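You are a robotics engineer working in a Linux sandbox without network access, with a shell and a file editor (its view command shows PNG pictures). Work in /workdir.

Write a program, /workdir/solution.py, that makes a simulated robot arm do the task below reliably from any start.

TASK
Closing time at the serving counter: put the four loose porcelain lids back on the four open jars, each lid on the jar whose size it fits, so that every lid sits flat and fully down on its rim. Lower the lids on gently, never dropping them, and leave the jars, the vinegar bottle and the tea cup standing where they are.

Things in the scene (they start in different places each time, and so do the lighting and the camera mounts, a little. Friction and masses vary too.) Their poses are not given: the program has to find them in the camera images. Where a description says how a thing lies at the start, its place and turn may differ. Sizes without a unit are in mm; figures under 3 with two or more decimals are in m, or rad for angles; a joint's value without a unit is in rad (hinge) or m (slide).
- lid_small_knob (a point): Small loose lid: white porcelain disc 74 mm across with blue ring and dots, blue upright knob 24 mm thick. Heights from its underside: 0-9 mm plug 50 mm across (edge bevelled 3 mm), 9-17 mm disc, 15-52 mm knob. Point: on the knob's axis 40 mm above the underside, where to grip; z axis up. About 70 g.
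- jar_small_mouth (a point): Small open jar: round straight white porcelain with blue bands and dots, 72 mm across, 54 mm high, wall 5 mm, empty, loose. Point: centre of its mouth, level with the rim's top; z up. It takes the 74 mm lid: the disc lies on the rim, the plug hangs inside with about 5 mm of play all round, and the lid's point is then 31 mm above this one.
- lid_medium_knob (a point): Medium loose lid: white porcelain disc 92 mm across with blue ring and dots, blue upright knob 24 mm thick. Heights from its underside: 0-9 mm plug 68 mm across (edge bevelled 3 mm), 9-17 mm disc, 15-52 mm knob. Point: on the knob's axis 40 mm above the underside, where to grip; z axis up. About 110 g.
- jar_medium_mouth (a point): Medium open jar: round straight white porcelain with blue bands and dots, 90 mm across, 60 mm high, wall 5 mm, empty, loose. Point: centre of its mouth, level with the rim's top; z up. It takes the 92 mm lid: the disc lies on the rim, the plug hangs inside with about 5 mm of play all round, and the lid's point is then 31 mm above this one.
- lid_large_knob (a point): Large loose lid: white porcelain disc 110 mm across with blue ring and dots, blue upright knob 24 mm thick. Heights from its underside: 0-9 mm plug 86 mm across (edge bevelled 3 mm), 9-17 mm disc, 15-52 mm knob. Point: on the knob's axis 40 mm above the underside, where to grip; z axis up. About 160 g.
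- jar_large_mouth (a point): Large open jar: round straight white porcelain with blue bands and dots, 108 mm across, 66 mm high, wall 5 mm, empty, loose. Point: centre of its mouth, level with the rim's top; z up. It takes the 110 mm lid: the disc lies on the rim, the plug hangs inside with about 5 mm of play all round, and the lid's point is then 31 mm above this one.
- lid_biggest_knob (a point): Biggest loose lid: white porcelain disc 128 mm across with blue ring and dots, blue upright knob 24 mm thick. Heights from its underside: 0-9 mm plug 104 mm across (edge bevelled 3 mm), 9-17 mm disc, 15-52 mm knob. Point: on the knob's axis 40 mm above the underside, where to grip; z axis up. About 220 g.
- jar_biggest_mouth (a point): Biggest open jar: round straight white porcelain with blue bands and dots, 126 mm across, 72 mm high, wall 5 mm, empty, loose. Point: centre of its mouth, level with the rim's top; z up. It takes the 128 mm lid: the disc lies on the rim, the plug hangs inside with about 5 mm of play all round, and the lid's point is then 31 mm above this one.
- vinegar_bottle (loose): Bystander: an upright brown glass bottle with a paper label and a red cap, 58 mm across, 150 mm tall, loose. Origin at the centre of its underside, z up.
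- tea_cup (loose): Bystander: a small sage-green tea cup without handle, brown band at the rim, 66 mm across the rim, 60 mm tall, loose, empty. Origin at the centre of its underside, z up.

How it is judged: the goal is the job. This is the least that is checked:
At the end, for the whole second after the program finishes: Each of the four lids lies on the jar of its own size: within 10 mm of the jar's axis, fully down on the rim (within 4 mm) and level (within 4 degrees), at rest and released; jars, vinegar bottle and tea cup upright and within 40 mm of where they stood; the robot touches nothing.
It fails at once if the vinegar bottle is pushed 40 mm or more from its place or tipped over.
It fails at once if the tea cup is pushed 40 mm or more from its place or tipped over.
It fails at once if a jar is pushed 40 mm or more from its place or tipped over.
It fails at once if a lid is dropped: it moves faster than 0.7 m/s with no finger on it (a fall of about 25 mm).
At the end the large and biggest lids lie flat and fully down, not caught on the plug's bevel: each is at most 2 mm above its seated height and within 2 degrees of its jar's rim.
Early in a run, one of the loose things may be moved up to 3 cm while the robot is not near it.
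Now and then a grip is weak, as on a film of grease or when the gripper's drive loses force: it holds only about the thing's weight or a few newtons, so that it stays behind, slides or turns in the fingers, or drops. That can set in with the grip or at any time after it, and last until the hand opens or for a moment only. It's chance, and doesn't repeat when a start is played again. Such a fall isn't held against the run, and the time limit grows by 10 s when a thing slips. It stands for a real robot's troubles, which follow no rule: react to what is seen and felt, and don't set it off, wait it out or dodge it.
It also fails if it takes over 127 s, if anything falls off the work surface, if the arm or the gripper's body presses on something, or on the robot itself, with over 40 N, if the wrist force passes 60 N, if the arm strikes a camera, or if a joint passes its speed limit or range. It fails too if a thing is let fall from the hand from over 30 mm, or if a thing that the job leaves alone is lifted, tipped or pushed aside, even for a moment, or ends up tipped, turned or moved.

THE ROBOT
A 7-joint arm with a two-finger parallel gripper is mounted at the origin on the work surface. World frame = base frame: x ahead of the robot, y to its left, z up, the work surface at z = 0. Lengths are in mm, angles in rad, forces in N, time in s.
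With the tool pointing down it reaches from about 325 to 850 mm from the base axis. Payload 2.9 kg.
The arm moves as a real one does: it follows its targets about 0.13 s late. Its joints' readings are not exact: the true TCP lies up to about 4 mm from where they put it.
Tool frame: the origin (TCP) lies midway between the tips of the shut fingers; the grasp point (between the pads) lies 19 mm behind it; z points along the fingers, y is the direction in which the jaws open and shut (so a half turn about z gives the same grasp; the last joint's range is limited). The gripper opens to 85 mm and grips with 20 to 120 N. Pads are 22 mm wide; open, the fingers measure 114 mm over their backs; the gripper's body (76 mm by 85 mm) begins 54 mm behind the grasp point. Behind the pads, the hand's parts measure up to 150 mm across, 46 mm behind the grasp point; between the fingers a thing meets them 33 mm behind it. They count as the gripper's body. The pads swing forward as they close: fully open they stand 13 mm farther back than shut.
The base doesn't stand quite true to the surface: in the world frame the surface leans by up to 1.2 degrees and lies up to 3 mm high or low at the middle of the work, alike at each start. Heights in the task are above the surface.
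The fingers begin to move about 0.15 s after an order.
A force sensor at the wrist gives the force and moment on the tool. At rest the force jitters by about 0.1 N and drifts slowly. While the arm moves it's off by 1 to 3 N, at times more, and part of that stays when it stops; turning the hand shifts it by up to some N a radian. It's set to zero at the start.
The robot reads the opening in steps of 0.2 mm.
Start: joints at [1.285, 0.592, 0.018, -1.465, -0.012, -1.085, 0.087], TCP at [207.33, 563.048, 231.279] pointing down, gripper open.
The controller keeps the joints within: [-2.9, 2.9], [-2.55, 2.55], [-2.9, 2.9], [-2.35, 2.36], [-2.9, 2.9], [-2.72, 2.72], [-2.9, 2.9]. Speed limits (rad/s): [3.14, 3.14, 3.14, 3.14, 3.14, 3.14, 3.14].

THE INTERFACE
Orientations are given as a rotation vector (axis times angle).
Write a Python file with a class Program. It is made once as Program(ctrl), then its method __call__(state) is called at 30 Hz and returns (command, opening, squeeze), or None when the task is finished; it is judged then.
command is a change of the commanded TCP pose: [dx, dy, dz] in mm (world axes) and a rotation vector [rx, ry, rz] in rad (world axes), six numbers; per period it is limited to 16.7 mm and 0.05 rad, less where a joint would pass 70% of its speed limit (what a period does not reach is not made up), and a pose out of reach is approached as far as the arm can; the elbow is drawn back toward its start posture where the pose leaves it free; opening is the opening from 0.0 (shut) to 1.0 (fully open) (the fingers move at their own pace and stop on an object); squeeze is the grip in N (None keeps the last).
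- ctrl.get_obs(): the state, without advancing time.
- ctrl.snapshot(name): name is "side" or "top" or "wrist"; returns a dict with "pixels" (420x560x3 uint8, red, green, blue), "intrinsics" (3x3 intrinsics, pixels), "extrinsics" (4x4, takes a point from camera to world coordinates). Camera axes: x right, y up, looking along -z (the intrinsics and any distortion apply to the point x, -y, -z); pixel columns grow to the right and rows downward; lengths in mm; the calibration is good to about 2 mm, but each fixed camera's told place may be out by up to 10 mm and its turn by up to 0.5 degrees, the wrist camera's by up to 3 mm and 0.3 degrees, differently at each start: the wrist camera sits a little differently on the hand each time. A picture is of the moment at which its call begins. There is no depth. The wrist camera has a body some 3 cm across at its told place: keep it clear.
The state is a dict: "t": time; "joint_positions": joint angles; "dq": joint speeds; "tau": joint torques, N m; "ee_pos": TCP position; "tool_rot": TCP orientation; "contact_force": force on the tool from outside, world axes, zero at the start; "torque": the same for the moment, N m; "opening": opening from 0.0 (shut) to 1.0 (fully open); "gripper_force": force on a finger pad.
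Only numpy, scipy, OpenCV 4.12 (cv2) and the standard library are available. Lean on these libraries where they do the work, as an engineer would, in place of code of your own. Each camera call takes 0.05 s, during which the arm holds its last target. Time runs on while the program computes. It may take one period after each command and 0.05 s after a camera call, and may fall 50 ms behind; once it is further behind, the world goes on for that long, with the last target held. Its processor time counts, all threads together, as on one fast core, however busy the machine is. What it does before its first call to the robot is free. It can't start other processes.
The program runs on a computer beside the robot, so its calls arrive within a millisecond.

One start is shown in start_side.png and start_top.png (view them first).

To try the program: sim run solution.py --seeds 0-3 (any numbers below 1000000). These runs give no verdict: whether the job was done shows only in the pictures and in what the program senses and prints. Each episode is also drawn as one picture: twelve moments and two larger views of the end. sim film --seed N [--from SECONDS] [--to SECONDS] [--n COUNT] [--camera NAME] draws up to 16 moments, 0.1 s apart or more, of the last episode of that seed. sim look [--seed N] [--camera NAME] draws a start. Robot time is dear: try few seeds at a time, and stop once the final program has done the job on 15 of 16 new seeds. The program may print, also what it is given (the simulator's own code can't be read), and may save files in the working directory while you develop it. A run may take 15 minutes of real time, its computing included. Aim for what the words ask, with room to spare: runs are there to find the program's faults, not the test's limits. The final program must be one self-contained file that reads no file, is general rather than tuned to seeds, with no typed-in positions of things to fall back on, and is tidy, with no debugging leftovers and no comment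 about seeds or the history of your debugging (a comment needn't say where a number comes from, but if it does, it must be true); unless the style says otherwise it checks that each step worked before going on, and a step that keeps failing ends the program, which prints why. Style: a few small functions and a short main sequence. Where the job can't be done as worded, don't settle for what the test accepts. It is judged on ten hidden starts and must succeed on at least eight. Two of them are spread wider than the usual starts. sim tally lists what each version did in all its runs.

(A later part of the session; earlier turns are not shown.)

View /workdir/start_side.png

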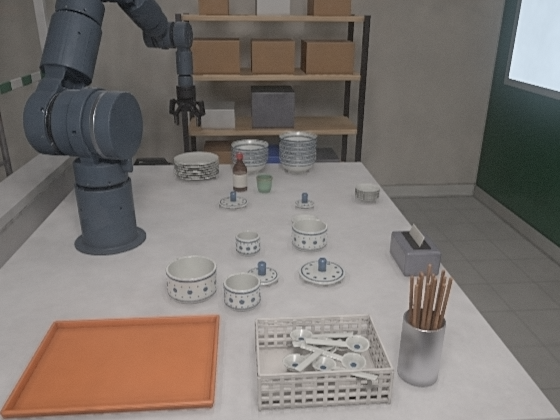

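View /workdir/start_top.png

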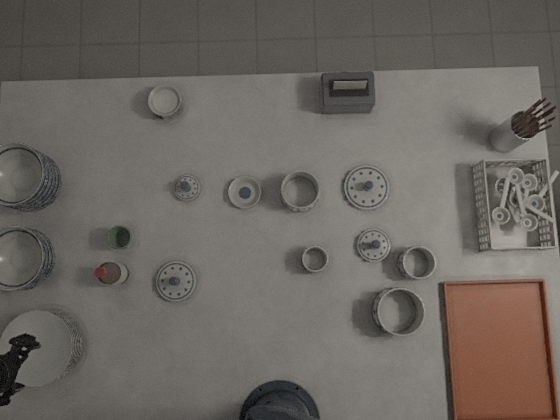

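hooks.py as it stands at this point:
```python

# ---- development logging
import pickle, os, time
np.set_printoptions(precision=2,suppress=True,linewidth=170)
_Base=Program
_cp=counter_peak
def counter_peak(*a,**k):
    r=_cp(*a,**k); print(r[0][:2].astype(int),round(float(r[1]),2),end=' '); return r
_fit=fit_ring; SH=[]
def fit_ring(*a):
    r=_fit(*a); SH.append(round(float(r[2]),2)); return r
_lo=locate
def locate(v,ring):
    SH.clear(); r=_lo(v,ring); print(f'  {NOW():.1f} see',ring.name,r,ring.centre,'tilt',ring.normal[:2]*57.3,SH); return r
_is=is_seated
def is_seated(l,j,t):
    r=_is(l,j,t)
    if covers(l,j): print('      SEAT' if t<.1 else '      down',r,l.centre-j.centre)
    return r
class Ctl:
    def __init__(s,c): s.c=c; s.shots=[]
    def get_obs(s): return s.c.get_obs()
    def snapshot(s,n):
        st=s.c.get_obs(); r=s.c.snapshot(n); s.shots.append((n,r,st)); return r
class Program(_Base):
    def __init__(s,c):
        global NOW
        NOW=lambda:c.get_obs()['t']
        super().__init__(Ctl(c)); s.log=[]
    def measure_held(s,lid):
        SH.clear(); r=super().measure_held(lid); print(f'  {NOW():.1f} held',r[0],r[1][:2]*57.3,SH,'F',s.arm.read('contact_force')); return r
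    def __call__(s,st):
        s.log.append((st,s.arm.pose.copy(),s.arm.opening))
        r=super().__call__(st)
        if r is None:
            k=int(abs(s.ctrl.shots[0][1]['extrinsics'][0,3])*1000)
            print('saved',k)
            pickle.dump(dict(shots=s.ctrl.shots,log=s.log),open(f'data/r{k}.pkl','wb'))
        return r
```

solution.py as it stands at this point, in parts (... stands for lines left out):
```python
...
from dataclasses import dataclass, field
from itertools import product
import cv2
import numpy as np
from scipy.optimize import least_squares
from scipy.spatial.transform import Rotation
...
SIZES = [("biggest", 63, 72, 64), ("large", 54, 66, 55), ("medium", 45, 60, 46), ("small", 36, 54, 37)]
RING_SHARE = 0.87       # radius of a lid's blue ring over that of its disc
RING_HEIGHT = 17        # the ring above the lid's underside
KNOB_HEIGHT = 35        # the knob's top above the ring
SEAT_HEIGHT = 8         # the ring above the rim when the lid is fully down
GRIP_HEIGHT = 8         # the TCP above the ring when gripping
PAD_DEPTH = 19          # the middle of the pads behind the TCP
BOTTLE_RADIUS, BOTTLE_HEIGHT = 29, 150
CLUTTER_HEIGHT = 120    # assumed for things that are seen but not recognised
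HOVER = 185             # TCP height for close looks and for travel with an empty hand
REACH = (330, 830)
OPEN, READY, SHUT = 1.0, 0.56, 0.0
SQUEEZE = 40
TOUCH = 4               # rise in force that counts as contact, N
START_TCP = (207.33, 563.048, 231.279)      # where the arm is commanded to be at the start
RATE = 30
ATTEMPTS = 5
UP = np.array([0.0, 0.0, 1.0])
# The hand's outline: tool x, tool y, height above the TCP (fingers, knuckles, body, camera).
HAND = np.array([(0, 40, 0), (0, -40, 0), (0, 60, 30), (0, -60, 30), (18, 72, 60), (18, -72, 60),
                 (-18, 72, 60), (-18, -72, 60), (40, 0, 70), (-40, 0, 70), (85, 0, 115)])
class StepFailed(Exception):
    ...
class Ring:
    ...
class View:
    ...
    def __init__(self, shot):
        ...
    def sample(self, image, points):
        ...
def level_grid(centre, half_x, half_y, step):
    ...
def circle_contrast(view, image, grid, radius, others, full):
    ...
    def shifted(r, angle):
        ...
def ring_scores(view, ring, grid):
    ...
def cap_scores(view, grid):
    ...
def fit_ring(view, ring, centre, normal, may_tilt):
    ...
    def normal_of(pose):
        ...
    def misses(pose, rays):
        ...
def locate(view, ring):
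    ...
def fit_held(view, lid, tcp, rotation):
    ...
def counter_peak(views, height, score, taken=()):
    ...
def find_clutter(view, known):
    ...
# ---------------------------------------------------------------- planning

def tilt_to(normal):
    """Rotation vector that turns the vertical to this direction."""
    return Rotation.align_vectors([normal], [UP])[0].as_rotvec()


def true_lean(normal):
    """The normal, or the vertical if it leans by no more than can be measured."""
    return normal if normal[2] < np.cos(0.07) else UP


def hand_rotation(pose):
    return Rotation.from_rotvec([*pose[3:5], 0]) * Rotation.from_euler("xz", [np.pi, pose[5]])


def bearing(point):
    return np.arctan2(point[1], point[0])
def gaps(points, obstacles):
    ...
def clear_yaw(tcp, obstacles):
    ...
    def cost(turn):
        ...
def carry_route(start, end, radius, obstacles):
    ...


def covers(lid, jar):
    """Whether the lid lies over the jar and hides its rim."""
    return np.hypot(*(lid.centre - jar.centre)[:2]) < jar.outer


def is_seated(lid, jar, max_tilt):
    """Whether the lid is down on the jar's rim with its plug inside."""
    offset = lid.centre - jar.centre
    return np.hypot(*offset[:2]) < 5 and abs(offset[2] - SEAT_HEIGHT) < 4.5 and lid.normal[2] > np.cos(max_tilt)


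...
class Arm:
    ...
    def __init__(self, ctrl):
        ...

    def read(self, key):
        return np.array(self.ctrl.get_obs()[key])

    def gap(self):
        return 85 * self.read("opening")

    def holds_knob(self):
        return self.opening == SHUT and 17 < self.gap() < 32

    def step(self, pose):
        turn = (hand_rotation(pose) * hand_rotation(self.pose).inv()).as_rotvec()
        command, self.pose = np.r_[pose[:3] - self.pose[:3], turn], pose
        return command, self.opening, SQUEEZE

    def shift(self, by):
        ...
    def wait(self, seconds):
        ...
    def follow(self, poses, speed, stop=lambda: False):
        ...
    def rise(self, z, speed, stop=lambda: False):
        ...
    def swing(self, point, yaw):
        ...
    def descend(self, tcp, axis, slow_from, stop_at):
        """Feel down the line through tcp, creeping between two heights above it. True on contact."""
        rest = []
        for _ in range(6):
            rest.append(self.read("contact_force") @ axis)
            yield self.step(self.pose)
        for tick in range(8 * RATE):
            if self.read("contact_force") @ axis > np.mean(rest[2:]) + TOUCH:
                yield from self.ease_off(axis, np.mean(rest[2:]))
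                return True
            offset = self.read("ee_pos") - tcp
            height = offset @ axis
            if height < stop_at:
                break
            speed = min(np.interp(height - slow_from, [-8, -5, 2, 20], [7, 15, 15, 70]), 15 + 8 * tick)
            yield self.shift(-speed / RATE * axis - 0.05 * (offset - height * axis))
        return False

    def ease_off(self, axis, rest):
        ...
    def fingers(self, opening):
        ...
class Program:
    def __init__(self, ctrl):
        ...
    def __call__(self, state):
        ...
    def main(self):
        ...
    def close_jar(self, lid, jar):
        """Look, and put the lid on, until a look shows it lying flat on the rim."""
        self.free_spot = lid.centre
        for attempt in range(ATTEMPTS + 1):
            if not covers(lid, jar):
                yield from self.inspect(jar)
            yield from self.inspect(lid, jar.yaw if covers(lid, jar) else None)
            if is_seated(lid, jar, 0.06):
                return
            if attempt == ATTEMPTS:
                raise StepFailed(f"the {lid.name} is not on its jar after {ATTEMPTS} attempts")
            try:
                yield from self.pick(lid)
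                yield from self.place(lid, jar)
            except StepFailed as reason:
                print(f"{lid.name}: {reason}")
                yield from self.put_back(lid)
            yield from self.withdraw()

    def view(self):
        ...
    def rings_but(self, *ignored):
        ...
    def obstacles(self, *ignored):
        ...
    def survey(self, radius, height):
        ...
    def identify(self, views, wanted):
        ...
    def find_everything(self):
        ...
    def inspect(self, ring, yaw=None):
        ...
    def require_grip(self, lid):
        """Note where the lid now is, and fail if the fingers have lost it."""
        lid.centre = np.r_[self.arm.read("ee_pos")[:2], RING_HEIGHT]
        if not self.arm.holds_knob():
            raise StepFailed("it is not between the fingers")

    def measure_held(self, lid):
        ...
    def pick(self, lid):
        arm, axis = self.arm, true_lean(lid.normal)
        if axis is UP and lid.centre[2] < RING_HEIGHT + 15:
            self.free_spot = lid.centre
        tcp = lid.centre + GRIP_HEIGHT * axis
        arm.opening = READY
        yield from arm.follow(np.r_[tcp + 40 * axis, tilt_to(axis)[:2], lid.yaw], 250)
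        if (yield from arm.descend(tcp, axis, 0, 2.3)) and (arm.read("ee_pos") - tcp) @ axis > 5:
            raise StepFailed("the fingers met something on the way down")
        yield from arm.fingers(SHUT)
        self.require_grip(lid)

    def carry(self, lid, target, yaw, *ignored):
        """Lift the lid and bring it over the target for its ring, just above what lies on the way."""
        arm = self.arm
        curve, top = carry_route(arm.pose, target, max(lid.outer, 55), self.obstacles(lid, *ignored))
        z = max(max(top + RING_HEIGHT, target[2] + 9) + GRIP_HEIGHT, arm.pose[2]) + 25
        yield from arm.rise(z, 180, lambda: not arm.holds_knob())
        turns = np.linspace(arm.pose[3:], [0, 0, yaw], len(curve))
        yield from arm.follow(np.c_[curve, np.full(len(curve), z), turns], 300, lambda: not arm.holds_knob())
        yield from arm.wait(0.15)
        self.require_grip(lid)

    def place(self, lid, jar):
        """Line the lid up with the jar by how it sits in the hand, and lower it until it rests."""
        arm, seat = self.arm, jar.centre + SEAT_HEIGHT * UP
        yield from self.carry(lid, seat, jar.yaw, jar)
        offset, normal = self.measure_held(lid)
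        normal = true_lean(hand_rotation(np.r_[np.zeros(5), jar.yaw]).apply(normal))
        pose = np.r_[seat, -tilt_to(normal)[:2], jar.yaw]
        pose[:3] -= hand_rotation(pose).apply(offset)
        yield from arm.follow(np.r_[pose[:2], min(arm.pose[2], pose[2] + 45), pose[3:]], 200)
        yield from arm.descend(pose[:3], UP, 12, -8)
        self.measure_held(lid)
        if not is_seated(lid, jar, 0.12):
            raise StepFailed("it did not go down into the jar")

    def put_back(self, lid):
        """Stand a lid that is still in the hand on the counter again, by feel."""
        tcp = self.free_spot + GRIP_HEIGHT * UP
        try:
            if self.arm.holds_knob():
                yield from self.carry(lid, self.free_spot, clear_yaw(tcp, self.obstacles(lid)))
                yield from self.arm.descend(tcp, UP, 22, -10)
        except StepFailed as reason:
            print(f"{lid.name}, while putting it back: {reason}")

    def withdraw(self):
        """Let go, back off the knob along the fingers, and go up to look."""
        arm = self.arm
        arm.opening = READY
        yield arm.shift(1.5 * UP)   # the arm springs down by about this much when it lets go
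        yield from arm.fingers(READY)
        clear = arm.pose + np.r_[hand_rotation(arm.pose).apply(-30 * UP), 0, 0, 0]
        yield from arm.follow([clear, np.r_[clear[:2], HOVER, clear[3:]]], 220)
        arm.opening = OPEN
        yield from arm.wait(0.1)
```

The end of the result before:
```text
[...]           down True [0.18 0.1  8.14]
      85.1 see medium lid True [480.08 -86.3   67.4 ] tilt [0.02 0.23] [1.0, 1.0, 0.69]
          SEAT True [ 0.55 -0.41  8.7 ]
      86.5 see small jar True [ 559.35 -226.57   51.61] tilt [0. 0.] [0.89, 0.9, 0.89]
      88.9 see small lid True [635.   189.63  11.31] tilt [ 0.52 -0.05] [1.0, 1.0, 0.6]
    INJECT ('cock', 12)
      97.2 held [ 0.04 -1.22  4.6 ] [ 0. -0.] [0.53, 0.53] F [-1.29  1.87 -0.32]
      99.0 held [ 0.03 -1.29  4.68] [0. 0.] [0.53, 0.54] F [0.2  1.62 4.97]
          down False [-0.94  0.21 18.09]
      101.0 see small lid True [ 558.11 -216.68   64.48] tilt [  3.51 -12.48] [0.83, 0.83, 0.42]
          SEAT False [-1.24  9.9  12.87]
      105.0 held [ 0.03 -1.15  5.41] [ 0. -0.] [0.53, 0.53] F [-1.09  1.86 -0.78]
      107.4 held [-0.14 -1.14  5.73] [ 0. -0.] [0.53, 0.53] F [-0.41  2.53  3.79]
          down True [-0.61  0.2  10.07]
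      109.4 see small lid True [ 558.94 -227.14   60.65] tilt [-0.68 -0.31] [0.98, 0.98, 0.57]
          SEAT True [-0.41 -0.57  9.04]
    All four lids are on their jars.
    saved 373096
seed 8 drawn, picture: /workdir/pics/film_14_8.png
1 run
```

```bash
cd /workdir; python3 - <<'E'
s=open('solution.py').read()
def rep(a,b):
    global s
    assert s.count(a)==1,a
    s=s.replace(a,b)
rep("SQUEEZE = 40\n","SQUEEZE = 20            # grip, N\n")
a=s.index("        arm.opening = READY\n        yield arm.shift(1.5");b=s.index("        yield from arm.fingers(READY)")
s=s[:a]+s[b:]
rep("            if height < stop_at:\n","            if height < stop_at or self.lost_knob():\n")
rep('''    def holds_knob(self):
        return self.opening == SHUT and 17 < self.gap() < 32
''','''    def lost_knob(self):
        """Whether the fingers are meant to hold a knob but are not a knob's width apart."""
        return self.opening == SHUT and not 17 < self.gap() < 32
''')
s=s.replace("lambda: not arm.holds_knob()","arm.lost_knob")
rep("if not self.arm.holds_knob():","if self.arm.lost_knob():")
rep("if self.arm.holds_knob():","if self.arm.opening == SHUT and not self.arm.lost_knob():")
rep("                yield from self.arm.descend(tcp, UP, 22, -10)\n","                yield from self.arm.descend(tcp, UP, 22, -10)\n")
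a=s.index("def true_lean");b=s.index("def hand_rotation")
s=s[:a]+'''def edge_lift(lid, normal):
    """How far a lid that leans this way raises its edge above its centre."""
    return lid.outer * np.hypot(*normal[:2])


def true_lean(lid, normal):
    """The normal, or the vertical if the lid leans too little to matter."""
    return normal if edge_lift(lid, normal) > 4 else UP


'''+s[b:]
rep("true_lean(lid.normal)","true_lean(lid, lid.normal)"); rep("true_lean(hand_rotation","true_lean(lid, hand_rotation")
rep("def is_seated(lid, jar, max_tilt):","def is_seated(lid, jar, max_lift):")
rep("    return np.hypot(*offset[:2]) < 5 and abs(offset[2] - SEAT_HEIGHT) < 4.5 and lid.normal[2] > np.cos(max_tilt)",
"    return (np.hypot(*offset[:2]) < 5 and abs(offset[2] - SEAT_HEIGHT) < 4.5\n            and edge_lift(lid, lid.normal) < max_lift)")
rep("is_seated(lid, jar, 0.06)","is_seated(lid, jar, max_lift=2.5)"); rep("is_seated(lid, jar, 0.12)","is_seated(lid, jar, max_lift=7)")
rep('"""Feel down the line through tcp, creeping between two heights above it. True on contact."""','"""Feel down the line through tcp, creeping from one height above it to another. True on contact."""')
rep("        arm.opening = OPEN\n        yield from arm.wait(0.1)\n","        arm.opening = OPEN\n        yield from arm.wait(0.1)\n")
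open('solution.py','w').write(s)
h=open('hooks.py').read()
h=h.replace("def is_seated(l,j,t):\n    r=_is(l,j,t)","def is_seated(l,j,max_lift):\n    t=max_lift; r=_is(l,j,t)").replace("t<.1","t<3").replace("l.centre-j.centre)","l.centre-j.centre,'tilt',round(float(np.hypot(*l.normal[:2])*57.3),1))")
open('hooks.py','w').write(h)
E
cat solution.py; cat solution.py hooks.py > dev.py; time sim run dev.py --seeds 10-13 > out.txt; grep -v ' see .* True \| down True' out.txt
```

```text
"""Put four porcelain lids on their jars.

The wrist camera finds each jar by its bright rim and each lid by its blue ring. A held lid is
measured with the same camera, and at the same turn of the hand, as its jar was, so the error of
the camera's mount cancels. A pose is [x, y, z, tilt about x, tilt about y, yaw], in mm and rad.
"""
from dataclasses import dataclass, field
from itertools import product

import cv2
import numpy as np
from scipy.optimize import least_squares
from scipy.spatial.transform import Rotation

# name, jar radius, jar height, lid radius. Biggest first: no open jar is wider than the held lid.
SIZES = [("biggest", 63, 72, 64), ("large", 54, 66, 55), ("medium", 45, 60, 46), ("small", 36, 54, 37)]
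RING_SHARE = 0.87       # radius of a lid's blue ring over that of its disc
RING_HEIGHT = 17        # the ring above the lid's underside
KNOB_HEIGHT = 35        # the knob's top above the ring
SEAT_HEIGHT = 8         # the ring above the rim when the lid is fully down
GRIP_HEIGHT = 8         # the TCP above the ring when gripping
PAD_DEPTH = 19          # the middle of the pads behind the TCP
BOTTLE_RADIUS, BOTTLE_HEIGHT = 29, 150
CLUTTER_HEIGHT = 120    # assumed for things that are seen but not recognised
HOVER = 185             # TCP height for close looks and for travel with an empty hand
REACH = (330, 830)
OPEN, READY, SHUT = 1.0, 0.56, 0.0
SQUEEZE = 20            # grip, N
TOUCH = 4               # rise in force that counts as contact, N
START_TCP = (207.33, 563.048, 231.279)      # where the arm is commanded to be at the start
RATE = 30
ATTEMPTS = 5
UP = np.array([0.0, 0.0, 1.0])
# The hand's outline: tool x, tool y, height above the TCP (fingers, knuckles, body, camera).
HAND = np.array([(0, 40, 0), (0, -40, 0), (0, 60, 30), (0, -60, 30), (18, 72, 60), (18, -72, 60),
                 (-18, 72, 60), (-18, -72, 60), (40, 0, 70), (-40, 0, 70), (85, 0, 115)])


class StepFailed(Exception):
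    """A step did not work; the message says why."""


@dataclass(eq=False)
class Ring:
    """A jar's rim or a lid's blue ring, and what is known of its place."""
    name: str
    is_lid: bool
    radius: float
    outer: float        # radius of the whole thing
    height: float       # above the surface, when the thing stands on it
    centre: np.ndarray = None
    normal: np.ndarray = field(default_factory=UP.copy)
    yaw: float = None   # the hand's yaw at the last close look


# ---------------------------------------------------------------- seeing

class View:
    """A picture as feature images (NaN on the black fingers), with its camera geometry."""

    def __init__(self, shot):
        self.lens, camera = shot["intrinsics"], shot["extrinsics"]
        self.eye, self.axes = camera[:3, 3], camera[:3, :3] * [1, -1, -1]
        log = np.log(cv2.GaussianBlur(shot["pixels"].astype(np.float32), (0, 0), 0.6) + 12)
        self.picture = log.mean(axis=2)
        log[cv2.dilate(np.uint8(self.picture < np.log(45)), np.ones((5, 5))) > 0] = np.nan
        red, green, blue = cv2.split(log)
        self.white, self.blue, self.red, self.ink = log.mean(axis=2), blue - red, red - green, blue - 2 * red

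    def sample(self, image, points):
        """The image's values at a 2-D array of world points."""
        pixels = (points - self.eye) @ (self.lens @ self.axes.T).T
        pixels = np.float32(pixels[..., :2] / pixels[..., 2:])
        return cv2.remap(image, pixels, None, cv2.INTER_LINEAR, borderValue=np.nan)


def level_grid(centre, half_x, half_y, step):
    """World points of a level grid around centre."""
    x, y = np.meshgrid(np.arange(-half_x, half_x, step), np.arange(-half_y, half_y, step), indexing="ij")
    return np.dstack([x, y, 0 * x]) + centre


def circle_contrast(view, image, grid, radius, others, full):
    """Per grid point, -1..1: how far the image is higher on a circle than on the other radii."""
    step = grid[1, 0, 0] - grid[0, 0, 0]
    pad = int(max(radius, *others) / step) + 1
    plan = np.pad(view.sample(image, grid) / full, pad, constant_values=np.nan)
    rows, columns = grid.shape[:2]

    def shifted(r, angle):
        i, j = (pad + round(r * f(angle) / step) for f in (np.cos, np.sin))
        return plan[i:i + rows, j:j + columns]

    angles = np.linspace(0, 2 * np.pi, 28, endpoint=False)
    total = np.zeros((rows, columns), np.float32)
    for angle in angles:
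        contrast = shifted(radius, angle) - np.max([shifted(r, angle) for r in others], axis=0)
        total += cv2.patchNaNs(np.clip(contrast, -0.5, 1), 0)
    return total / len(angles)


def ring_scores(view, ring, grid):
    """Per grid point: how much it looks like the centre of this ring."""
    r = ring.radius
    knob = circle_contrast(view, view.blue, grid, 6, [r + 12], 0.15)
    if ring.is_lid:
        line = circle_contrast(view, view.ink, grid, r, [r - 4, r + 4], 0.05)
        edge = circle_contrast(view, view.blue, grid, r, [r + 9], 0.03)
        return np.minimum(knob + 0.1, (line + edge) / 2)
    line = circle_contrast(view, view.white, grid, r, [r - 5, r + 5], 0.03)
    edge = circle_contrast(view, view.white, grid, r, [r - 5], 0.06)
    return 0.7 * line + 0.3 * edge - np.maximum(knob, 0)


def cap_scores(view, grid):
    """Per grid point: how much it looks like the centre of the bottle's red cap."""
    return circle_contrast(view, view.red, grid, 6, [26], 0.25)


def fit_ring(view, ring, centre, normal, may_tilt):
    """Refine a ring's pose from its known radius: (centre, normal, share of the ring seen)."""
    image = view.ink if ring.is_lid else view.white
    angles = np.linspace(0, 2 * np.pi, 90, endpoint=False)
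    spokes = np.c_[np.cos(angles), np.sin(angles), 0 * angles]
    pose = np.r_[centre, normal[:2] / normal[2]]

    def normal_of(pose):
        return np.r_[pose[3:], 1] / np.linalg.norm(np.r_[pose[3:], 1])

    def misses(pose, rays):
        n = normal_of(pose)
        hits = view.eye + rays * ((pose[:3] - view.eye) @ n / (rays @ n))[:, None]
        errors = np.linalg.norm(hits - pose[:3], axis=1) - ring.radius
        return np.r_[errors, (pose[3:] - normal[:2] / normal[2]) * (0.5 if may_tilt else 1e3)]

    for span in (5, 3, 2):
        out = Rotation.from_rotvec(tilt_to(normal_of(pose))).apply(spokes)
        radii = ring.radius + np.arange(-span, span, 0.1)
        inner, middle, outer = (view.sample(image, pose[:3] + out[:, None] * (radii + d)[:, None])
                                for d in (-3.5, 0, 3.5))
        ridge = np.nan_to_num(middle - (np.maximum(inner, outer) if ring.is_lid else (inner + outer) / 2))
        weights = np.maximum(ridge - 0.5 * ridge.max(axis=1, keepdims=True), 1e-9)
        points = pose[:3] + out * (weights @ radii / weights.sum(axis=1))[:, None]
        rays = (points - view.eye) / np.linalg.norm(points - view.eye, axis=1, keepdims=True)
        seen = ridge.max(axis=1) > (0.06 if ring.is_lid else 0.02)
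        if ring.is_lid:
            knob = pose[:3] + (KNOB_HEIGHT - 5) * normal_of(pose)
            seen &= np.linalg.norm(np.cross(rays, knob - view.eye), axis=1) > 17
        if seen.sum() < 18:
            return centre, normal, 0.0
        fit = least_squares(misses, pose, args=(rays[seen],), loss="soft_l1", f_scale=0.2, x_scale=[1, 1, 3, .1, .1])
        pose = fit.x
    return pose[:3], normal_of(pose), np.sum(abs(fit.fun[:-2]) < 0.7) / len(angles)


def locate(view, ring):
    """Find the ring near its last known place and update its pose. False if it is not seen well."""
    heights = np.arange(10, 100, 12) if ring.is_lid else ring.height + np.array([-10, 0, 10])
    half = ring.outer + (100 if ring.is_lid else 50)
    peaks = []
    for z in heights:
        grid = level_grid([*ring.centre[:2], z], half, half, 1.5)
        scores = ring_scores(view, ring, grid)
        peaks.append((scores.max(), grid.reshape(-1, 3)[scores.argmax()]))
    peaks.sort(key=lambda peak: -peak[0])
    fits = [fit_ring(view, ring, start, UP, ring.is_lid) for _, start in peaks[:3]]
    centre, normal, share = max(fits, key=lambda fit: fit[2])
    if peaks[0][0] < 0.25 or share < 0.55 or not heights[0] - 10 < centre[2] < heights[-1] + 10:
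        return False
    ring.centre, ring.normal = centre, normal
    return True


def fit_held(view, lid, tcp, rotation):
    """As fit_ring, for a lid in the hand. It may have slid; it has swung only if that fits better."""
    fits = []
    for swung, slid in product((0, 0.25, -0.25), (0, 12, 24)):
        axis = np.array([swung, 0, 1]) / np.hypot(swung, 1)
        guess = tcp + rotation.apply((GRIP_HEIGHT + slid + PAD_DEPTH) * axis - PAD_DEPTH * UP)
        for may_tilt in (False, True):
            centre, normal, share = fit_ring(view, lid, guess, rotation.apply(-axis), may_tilt)
            fits.append((centre, normal, share - 0.07 * may_tilt))
        if max(fit[2] for fit in fits) > 0.47:
            break
    return max(fits, key=lambda fit: fit[2])


def counter_peak(views, height, score, taken=()):
    """The best point within reach, judged by its two best views and clear of the taken rings."""
    grid = level_grid([500, 0, height], 400, 760, 2.5)
    maps = np.array([score(view, grid) for view in views])
    second = np.sort([cv2.dilate(m, np.ones((7, 7))) for m in maps], axis=0)[-2]
    agreed = 0.7 * maps.max(axis=0) + 0.3 * second
    agreed[np.hypot(grid[..., 0], grid[..., 1]) > REACH[1]] = -1
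    for other in taken:
        agreed[np.linalg.norm(grid[..., :2] - other.centre[:2], axis=2) < other.outer + 10] = -1
    return grid.reshape(-1, 3)[agreed.argmax()], agreed.max()


def find_clutter(view, known):
    """Points (x, y) at which the top view shows the edges of something not among the known."""
    detail = cv2.GaussianBlur(view.picture, (0, 0), 0.8) - cv2.GaussianBlur(view.picture, (0, 0), 2)
    grid = level_grid([500, 0, 40], 400, 760, 16)
    points = grid[view.sample(cv2.blur(abs(detail), (5, 5)), grid) > 0.025][:, :2]
    for ring in known:
        points = points[np.linalg.norm(points - ring.centre[:2], axis=1) > ring.outer + 30]
    return points


# ---------------------------------------------------------------- planning

def tilt_to(normal):
    """Rotation vector that turns the vertical to this direction."""
    return Rotation.align_vectors([normal], [UP])[0].as_rotvec()


def edge_lift(lid, normal):
    """How far a lid that leans this way raises its edge above its centre."""
    return lid.outer * np.hypot(*normal[:2])


def true_lean(lid, normal):
    """The normal, or the vertical if the lid leans too little to matter."""
    return normal if edge_lift(lid, normal) > 4 else UP


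def hand_rotation(pose):
    return Rotation.from_rotvec([*pose[3:5], 0]) * Rotation.from_euler("xz", [np.pi, pose[5]])


def bearing(point):
    return np.arctan2(point[1], point[0])


def gaps(points, obstacles):
    """Level distance from each point to each obstacle (rows of x, y, radius, top)."""
    return np.linalg.norm(points[..., None, :2] - obstacles[:, :2], axis=-1) - obstacles[:, 2]


def clear_yaw(tcp, obstacles):
    """The yaw that keeps the hand clearest of the obstacles with its TCP at this point."""
    def cost(turn):
        outline = tcp + Rotation.from_euler("z", bearing(tcp) + turn).apply(HAND)
        crowding = np.maximum(45 - gaps(outline, obstacles), 0) * (obstacles[:, 3] > outline[:, 2:] - 10)
        return np.sum(crowding.max(axis=1) ** 2) + 60 * turn ** 2
    return bearing(tcp) + min(np.linspace(-2.2, 2.2, 23), key=cost)


def carry_route(start, end, radius, obstacles):
    """A short curve that keeps a lid over the bare counter, and the highest top along it."""
    t = np.linspace(0, 1, 30)[:, None]
    along = end[:2] - start[:2]
    across = np.array([-along[1], along[0]]) / max(np.linalg.norm(along), 1)
    bends = np.arange(-480, 481, 80)
    curves = np.array([start[:2] + t * along + 3 * t * (1 - t) * ((1 - t) * a + t * b) * across
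                       for a in bends for b in bends])
    gap = gaps(curves, obstacles) - radius
    crowding = (np.maximum(20 - gap, 0) * obstacles[:, 3]).max(axis=2) / 600
    reach = np.linalg.norm(curves, axis=2)
    crowding += np.maximum(REACH[0] + 30 - reach, 0) + np.maximum(reach - REACH[1] + 50, 0)
    best = np.argmin(np.sum(np.linalg.norm(np.diff(curves, axis=1), axis=2) * (1 + crowding[:, 1:]), axis=1))
    return curves[best], obstacles[(gap[best] < 20).any(axis=0), 3].max(initial=0)


def covers(lid, jar):
    """Whether the lid lies over the jar and hides its rim."""
    return np.hypot(*(lid.centre - jar.centre)[:2]) < jar.outer


def is_seated(lid, jar, max_lift):
    """Whether the lid is down on the jar's rim with its plug inside."""
    offset = lid.centre - jar.centre
    return (np.hypot(*offset[:2]) < 5 and abs(offset[2] - SEAT_HEIGHT) < 4.5
            and edge_lift(lid, lid.normal) < max_lift)


# ---------------------------------------------------------------- moving

class Arm:
    """Motions, as generators that yield one command per period. pose is the commanded pose."""

    def __init__(self, ctrl):
        self.ctrl, self.opening = ctrl, OPEN
        x, y, _ = Rotation.from_rotvec(self.read("tool_rot")).apply([1, 0, 0])
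        self.pose = np.r_[START_TCP, 0, 0, np.arctan2(y, x)]

    def read(self, key):
        return np.array(self.ctrl.get_obs()[key])

    def gap(self):
        return 85 * self.read("opening")

    def lost_knob(self):
        """Whether the fingers are meant to hold a knob but are not a knob's width apart."""
        return self.opening == SHUT and not 17 < self.gap() < 32

    def step(self, pose):
        turn = (hand_rotation(pose) * hand_rotation(self.pose).inv()).as_rotvec()
        command, self.pose = np.r_[pose[:3] - self.pose[:3], turn], pose
        return command, self.opening, SQUEEZE

    def shift(self, by):
        return self.step(self.pose + np.r_[by, 0, 0, 0])

    def wait(self, seconds):
        for _ in range(round(seconds * RATE)):
            yield self.step(self.pose)

    def follow(self, poses, speed, stop=lambda: False):
        """Move smoothly through the poses, at most at this speed, unless stop() says otherwise."""
        poses = np.vstack([self.pose, poses])
        run = np.r_[0, np.cumsum(np.linalg.norm(np.diff(poses, axis=0) * [1, 1, 1, 300, 300, 300], axis=1))]
        seconds = max(np.pi / 2 * run[-1] / speed, np.sqrt(run[-1] / 250))
        for phase in np.linspace(0, np.pi, int(seconds * RATE) + 3)[1:]:
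            if stop():
                return
            at = run[-1] * (1 - np.cos(phase)) / 2
            yield self.step(np.array([np.interp(at, run, column) for column in poses.T]))

    def rise(self, z, speed, stop=lambda: False):
        yield from self.follow(np.r_[self.pose[:2], z, self.pose[3:]], speed, stop)

    def swing(self, point, yaw):
        """Travel to a point on an arc around the base, pointing straight down."""
        ends = [np.r_[np.hypot(*p[:2]), bearing(p), p[2:]] for p in (self.pose, np.r_[point, 0, 0, yaw])]
< truncated lines 326-336 >
        for tick in range(8 * RATE):
            if self.read("contact_force") @ axis > np.mean(rest[2:]) + TOUCH:
                yield from self.ease_off(axis, np.mean(rest[2:]))
                return True
            offset = self.read("ee_pos") - tcp
            height = offset @ axis
            if height < stop_at or self.lost_knob():
                break
            speed = min(np.interp(height - slow_from, [-8, -5, 2, 20], [7, 15, 15, 70]), 15 + 8 * tick)
            yield self.shift(-speed / RATE * axis - 0.05 * (offset - height * axis))
        return False

    def ease_off(self, axis, rest):
        """Take back the command's lead over the arm, and all but a light touch of the force."""
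        yield self.shift(((self.read("ee_pos") - self.pose[:3]) @ axis + 0.5) * axis)
        for _ in range(5):
            yield self.shift(0.03 * max(self.read("contact_force") @ axis - rest - TOUCH, 0) * axis)

    def fingers(self, opening):
        """Order an opening and wait until the fingers have stopped."""
        self.opening = opening
        yield from self.wait(0.3)
        for _ in range(10):
            before = self.gap()
            yield from self.wait(0.1)
            if abs(self.gap() - before) < 0.5:
                return


# ---------------------------------------------------------------- the job

class Program:
    def __init__(self, ctrl):
        self.ctrl, self.arm = ctrl, Arm(ctrl)
        self.jars = [Ring(f"{name} jar", False, r - 2.5, r, h) for name, r, h, _ in SIZES]
        self.lids = [Ring(f"{name} lid", True, r * RING_SHARE, r, RING_HEIGHT) for name, _, _, r in SIZES]
        self.bottle = self.clutter = self.free_spot = None
        self.steps = self.main()

    def __call__(self, state):
        return next(self.steps, None)

    def main(self):
        try:
            yield from self.find_everything()
            for lid, jar in zip(self.lids, self.jars):
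                yield from self.close_jar(lid, jar)
            print("All four lids are on their jars.")
        except StepFailed as reason:
            print(f"Stopped: {reason}.")

    def close_jar(self, lid, jar):
        """Look, and put the lid on, until a look shows it lying flat on the rim."""
        self.free_spot = lid.centre
        for attempt in range(ATTEMPTS + 1):
            if not covers(lid, jar):
                yield from self.inspect(jar)
            yield from self.inspect(lid, jar.yaw if covers(lid, jar) else None)
            if is_seated(lid, jar, max_lift=2.5):
                return
            if attempt == ATTEMPTS:
                raise StepFailed(f"the {lid.name} is not on its jar after {ATTEMPTS} attempts")
            try:
                yield from self.pick(lid)
                yield from self.place(lid, jar)
            except StepFailed as reason:
                print(f"{lid.name}: {reason}")
                yield from self.put_back(lid)
            yield from self.withdraw()

    def view(self):
        return View(self.ctrl.snapshot("wrist"))

    def rings_but(self, *ignored):
        return [ring for ring in self.jars + self.lids if ring not in ignored]

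    def obstacles(self, *ignored):
        """Rows of x, y, radius and top. The bottle's radius allows for its having been moved."""
        rows = [(*self.bottle[:2], BOTTLE_RADIUS + 25, BOTTLE_HEIGHT)]
        rows += [(x, y, 8, CLUTTER_HEIGHT) for x, y in self.clutter]
        rows += [(*r.centre[:2], r.outer, r.centre[2] + KNOB_HEIGHT * r.is_lid) for r in self.rings_but(*ignored)]
        return np.array(rows)

    def survey(self, radius, height):
        """Overlapping views along the arc that the arm can reach."""
        views = []
        for angle in np.linspace(0.85, -0.85, 5) * np.copysign(1, self.arm.pose[1]):
            yield from self.arm.swing([radius * np.cos(angle), radius * np.sin(angle), height], angle)
            views.append(self.view())
        return views

    def identify(self, views, wanted):
        """Place each wanted ring from survey views; the names of those not found."""
        taken, missing = self.rings_but(*wanted), []
        for ring in wanted:
            centre, score = counter_peak(views, ring.height, lambda v, g: ring_scores(v, ring, g), taken)
            if score < 0.36:
                missing.append(ring.name)
            else:
                ring.centre, ring.normal = centre, UP
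                taken.append(ring)
        return missing

    def find_everything(self):
        top, views = View(self.ctrl.snapshot("top")), []
        for radius, height in ((570, 400), (480, 330), (680, 330)):
            views += yield from self.survey(radius, height)
            missing = self.identify(views, self.lids + self.jars)
            self.bottle, score = counter_peak(views, BOTTLE_HEIGHT - 5, cap_scores)
            if score < 0.45:
                missing.append("vinegar bottle")
            if not missing:
                self.clutter = find_clutter(top, self.lids + self.jars)
                return
        raise StepFailed("cannot find the " + ", ".join(missing))

    def inspect(self, ring, yaw=None):
        """Measure a jar or a lid from above, the hand turned as it will work there.

        If it is not seen, look from either side in case of glare, then survey the counter for it.
        """
        for attempt, aside in enumerate((0, 70, -70, 0, 70)):
            if attempt == 3 and self.identify((yield from self.survey(540, 400)), [ring]):
                break
            tcp = ring.centre + UP * (GRIP_HEIGHT + SEAT_HEIGHT * (not ring.is_lid))
            turn = clear_yaw(tcp, self.obstacles(ring)) if yaw is None else yaw
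            eye = tcp[:2] + aside * np.array([-np.sin(turn), np.cos(turn)])
            yield from self.arm.swing([*eye, HOVER], turn)
            if locate(self.view(), ring):
                if np.hypot(*(ring.centre - tcp)[:2]) > 20:
                    turn = clear_yaw(ring.centre + GRIP_HEIGHT * UP, self.obstacles(ring))
                    yield from self.arm.swing([*ring.centre[:2], HOVER], turn)
                    locate(self.view(), ring)
                ring.yaw = turn
                return
        raise StepFailed(f"cannot find the {ring.name}")

    def require_grip(self, lid):
        """Note where the lid now is, and fail if the fingers have lost it."""
        lid.centre = np.r_[self.arm.read("ee_pos")[:2], RING_HEIGHT]
        if self.arm.lost_knob():
            raise StepFailed("it is not between the fingers")

    def measure_held(self, lid):
        """Update the held lid's pose; its centre and normal in the tool frame."""
        self.require_grip(lid)
        tcp, rotation = self.arm.read("ee_pos"), Rotation.from_rotvec(self.arm.read("tool_rot"))
        centre, normal, share = fit_held(self.view(), lid, tcp, rotation)
        if share < 0.35:
            raise StepFailed("it is not seen where it should be in the hand")
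        lid.centre, lid.normal = centre, normal
        return rotation.inv().apply([centre - tcp, normal])

    def pick(self, lid):
        arm, axis = self.arm, true_lean(lid, lid.normal)
        if axis is UP and lid.centre[2] < RING_HEIGHT + 15:
            self.free_spot = lid.centre
        tcp = lid.centre + GRIP_HEIGHT * axis
        arm.opening = READY
        yield from arm.follow(np.r_[tcp + 40 * axis, tilt_to(axis)[:2], lid.yaw], 250)
        if (yield from arm.descend(tcp, axis, 0, 2.3)) and (arm.read("ee_pos") - tcp) @ axis > 5:
            raise StepFailed("the fingers met something on the way down")
        yield from arm.fingers(SHUT)
        self.require_grip(lid)

    def carry(self, lid, target, yaw, *ignored):
        """Lift the lid and bring it over the target for its ring, just above what lies on the way."""
        arm = self.arm
        curve, top = carry_route(arm.pose, target, max(lid.outer, 55), self.obstacles(lid, *ignored))
        z = max(max(top + RING_HEIGHT, target[2] + 9) + GRIP_HEIGHT, arm.pose[2]) + 25
        yield from arm.rise(z, 180, arm.lost_knob)
        turns = np.linspace(arm.pose[3:], [0, 0, yaw], len(curve))
        yield from arm.follow(np.c_[curve, np.full(len(curve), z), turns], 300, arm.lost_knob)
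        yield from arm.wait(0.15)
        self.require_grip(lid)

    def place(self, lid, jar):
        """Line the lid up with the jar by how it sits in the hand, and lower it until it rests."""
        arm, seat = self.arm, jar.centre + SEAT_HEIGHT * UP
        yield from self.carry(lid, seat, jar.yaw, jar)
        offset, normal = self.measure_held(lid)
        normal = true_lean(lid, hand_rotation(np.r_[np.zeros(5), jar.yaw]).apply(normal))
        pose = np.r_[seat, -tilt_to(normal)[:2], jar.yaw]
        pose[:3] -= hand_rotation(pose).apply(offset)
        yield from arm.follow(np.r_[pose[:2], min(arm.pose[2], pose[2] + 45), pose[3:]], 200)
        yield from arm.descend(pose[:3], UP, 12, -8)
        self.measure_held(lid)
        if not is_seated(lid, jar, max_lift=7):
            raise StepFailed("it did not go down into the jar")

    def put_back(self, lid):
        """Stand a lid that is still in the hand on the counter again, by feel."""
        tcp = self.free_spot + GRIP_HEIGHT * UP
        try:
            if self.arm.opening == SHUT and not self.arm.lost_knob():
                yield from self.carry(lid, self.free_spot, clear_yaw(tcp, self.obstacles(lid)))
                yield from self.arm.descend(tcp, UP, 22, -10)
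        except StepFailed as reason:
            print(f"{lid.name}, while putting it back: {reason}")

    def withdraw(self):
        """Let go, back off the knob along the fingers, and go up to look."""
        arm = self.arm
        yield from arm.fingers(READY)
        clear = arm.pose + np.r_[hand_rotation(arm.pose).apply(-30 * UP), 0, 0, 0]
        yield from arm.follow([clear, np.r_[clear[:2], HOVER, clear[3:]]], 220)
        arm.opening = OPEN
        yield from arm.wait(0.1)
seed 10: ran (78.63 s, 1.99 s of it while the program computed)
  peaks (forces smoothed over 0.04 s; joint_speed as a share of its limit): {'wrist_N': 9.47, 'joint_speed': 0.24}
  printed:
      18.1 held [-0.14 -1.85  9.23] [-0. -0.] [0.66, 0.66] F [ 0.3   0.58 -2.43]
      20.8 held [-0.25 -1.69  9.17] [-0. -0.] [0.67, 0.67] F [1.05 0.87 2.18]
          SEAT True [-0.34 -0.07  9.01] tilt 0.6
    large lid: it is not between the fingers
      37.5 held [ 0.41 -1.86  8.58] [-0.  0.] [0.73, 0.73] F [ 1.66  0.78 -1.67]
      39.7 held [ 0.38 -1.75  8.49] [-0. -0.] [0.73, 0.73] F [0.33 2.68 8.4 ]
          SEAT True [ 0.72 -0.95  8.24] tilt 0.7
      49.1 held [ 2.59 -1.88  7.34] [-0. -0.] [0.63, 0.64] F [ 0.44  0.91 -0.86]
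      51.3 held [ 2.56 -1.76  7.25] [-0. -0.] [0.63, 0.64] F [-0.61  1.75  8.38]
          SEAT True [ 0.86 -0.14  9.  ] tilt 1.4
    small lid: it is not between the fingers
      73.1 held [-0.27 -1.96  6.17] [-0. -0.] [0.56, 0.54] F [ 1.19  0.86 -0.49]
      75.3 held [-0.32 -1.88  6.11] [-0. -0.] [0.54, 0.54] F [0.39 1.76 7.71]
          SEAT True [ 0.14 -0.96  8.53] tilt 1.3
    All four lids are on their jars.
    saved 378392
seed 11: ran (69.41 s, 1.71 s of it while the program computed)
  peaks (forces smoothed over 0.04 s; joint_speed as a share of its limit): {'wrist_N': 26.65, 'joint_speed': 0.42}
  printed:
      21.7 held [-0.02  1.08  8.74] [-0. -0.] [0.71, 0.7] F [-0.97  0.56 -2.14]
      24.5 held [-0.25  1.14  8.56] [-0. -0.] [0.68, 0.68] F [-1.18  0.6  -0.35]
          SEAT True [ 1.77 -0.    9.07] tilt 0.6
      35.5 held [-0.33  0.93  8.18] [-0. -0.] [0.76, 0.76] F [ 0.25 -0.86 -0.75]
      38.4 held [-0.45  0.9   8.04] [ 0. -0.] [0.74, 0.74] F [-0.06  0.19 -0.44]
          SEAT True [2.71 1.05 8.45] tilt 0.9
      49.5 held [0.15 0.67 6.53] [-0.  0.] [0.6, 0.61] F [-0.99  1.86 -0.29]
      51.7 held [0.11 0.76 6.35] [-0.  0.] [0.6, 0.6] F [-1.64  1.64  1.1 ]
          SEAT True [ 1.79 -1.87  8.46] tilt 0.5
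      63.5 held [-0.18  0.68  4.26] [ 0. -0.] [0.53, 0.53] F [-1.19  1.39 -0.44]
      66.1 held [-0.22  0.7   4.36] [ 0. -0.] [0.53, 0.52] F [-1.48  0.64 -0.36]
          SEAT True [ 2.15 -0.6   8.07] tilt 0.2
    All four lids are on their jars.
    saved 346067
seed 12: stopped at 137.01 s: out of time (137.01 s, 2.52 s of it while the program computed)
  peaks (forces smoothed over 0.04 s; joint_speed as a share of its limit): {'wrist_N': 21.39, 'joint_speed': 0.69}
  printed:
      24.5 held [-0.1  -0.26  8.98] [-0.  0.] [0.69, 0.69] F [-0.22  0.57 -1.47]
      27.1 held [-0.33 -0.25  8.71] [-0.  0.] [0.66, 0.67] F [-2.23  0.5   5.16]
          SEAT True [-1.1  -0.71  8.88] tilt 0.3
      39.8 held [-0.42 -0.45  7.72] [-0.  0.] [0.74, 0.74] F [ 0.91  0.99 -1.72]
      42.8 held [-0.41 -0.36  7.64] [-0.  0.] [0.74, 0.74] F [-0.59  3.48 14.58]
          SEAT True [ 0.48 -0.28  8.7 ] tilt 0.7
      58.1 held [-1.59  0.17 14.79] [-19.01  -1.38] [0.24, 0.63] F [ 0.22  1.22 -1.03]
      61.5 held [-1.63  0.16 14.76] [-18.68  -1.5 ] [0.24, 0.63] F [-0.55  1.22  0.05]
          down False [ 0.55  0.57 15.5 ] tilt 2.9
    medium lid: it did not go down into the jar
    medium lid: it is not between the fingers
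      93.1 held [ 2.52 -0.36  6.53] [3.09 0.16] [0.62, 0.73] F [-0.72  0.8  -0.96]
      96.1 held [ 2.52 -0.35  6.52] [3.06 0.17] [0.62, 0.74] F [ 0.17  1.48 -0.49]
          down False [ 1.16  1.52 16.8 ] tilt 0.4
    medium lid: it did not go down into the jar
      120.7 held [ 1.1  -0.38  6.75] [3.17 0.06] [0.61, 0.73] F [-0.91  1.48 -0.81]
      123.7 held [ 1.11 -0.36  6.75] [3.21 0.15] [0.61, 0.73] F [-0.65  1.48 -0.83]
          down False [ 1.23  1.5  16.57] tilt 0.4
    medium lid: it did not go down into the jar
seed 13: ran (72.03 s, 1.59 s of it while the program computed)
  peaks (forces smoothed over 0.04 s; joint_speed as a share of its limit): {'wrist_N': 24.58, 'joint_speed': 0.34}
  printed:
      18.1 held [-1.22  1.63 10.02] [ 0. -0.] [0.73, 0.73] F [ 1.9   1.29 -1.36]
      20.0 held [-0.93  1.87 10.22] [-0. -0.] [0.74, 0.74] F [-0.57  5.24 18.63]
          SEAT True [ 0.88 -1.05  9.68] tilt 0.7
      32.0 held [-0.81  1.7   8.36] [-0. -0.] [0.76, 0.77] F [ 3.04  1.24 -1.07]
      34.8 held [-0.79  1.86  8.4 ] [-0. -0.] [0.73, 0.73] F [1.78 2.65 4.94]
          SEAT True [ 0.59 -1.28  8.87] tilt 1.3
      53.1 held [-0.63  1.56  7.65] [-0. -0.] [0.64, 0.67] F [ 0.4   0.74 -0.6 ]
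      55.8 held [-0.83  1.53  7.43] [-0. -0.] [0.66, 0.66] F [0.32 0.07 2.24]
          SEAT True [1.71 0.61 9.96] tilt 0.1
      66.6 held [-0.81  1.62  6.12] [-0. -0.] [0.52, 0.54] F [ 1.6   1.3  -0.21]
      68.7 held [-0.96  1.69  6.34] [-0. -0.] [0.52, 0.53] F [2.07 2.18 7.27]
          SEAT True [ 0.05 -0.1   8.63] tilt 1.1
    All four lids are on their jars.
    saved 375506
seed 10 drawn, picture: /workdir/pics/film_19_10.png
seed 11 drawn, picture: /workdir/pics/film_19_11.png
seed 12 drawn, picture: /workdir/pics/film_19_12.png
seed 13 drawn, picture: /workdir/pics/film_19_13.png
4 run

real	7m15.411s
user	0m0.088s
sys	0m0.030s
```

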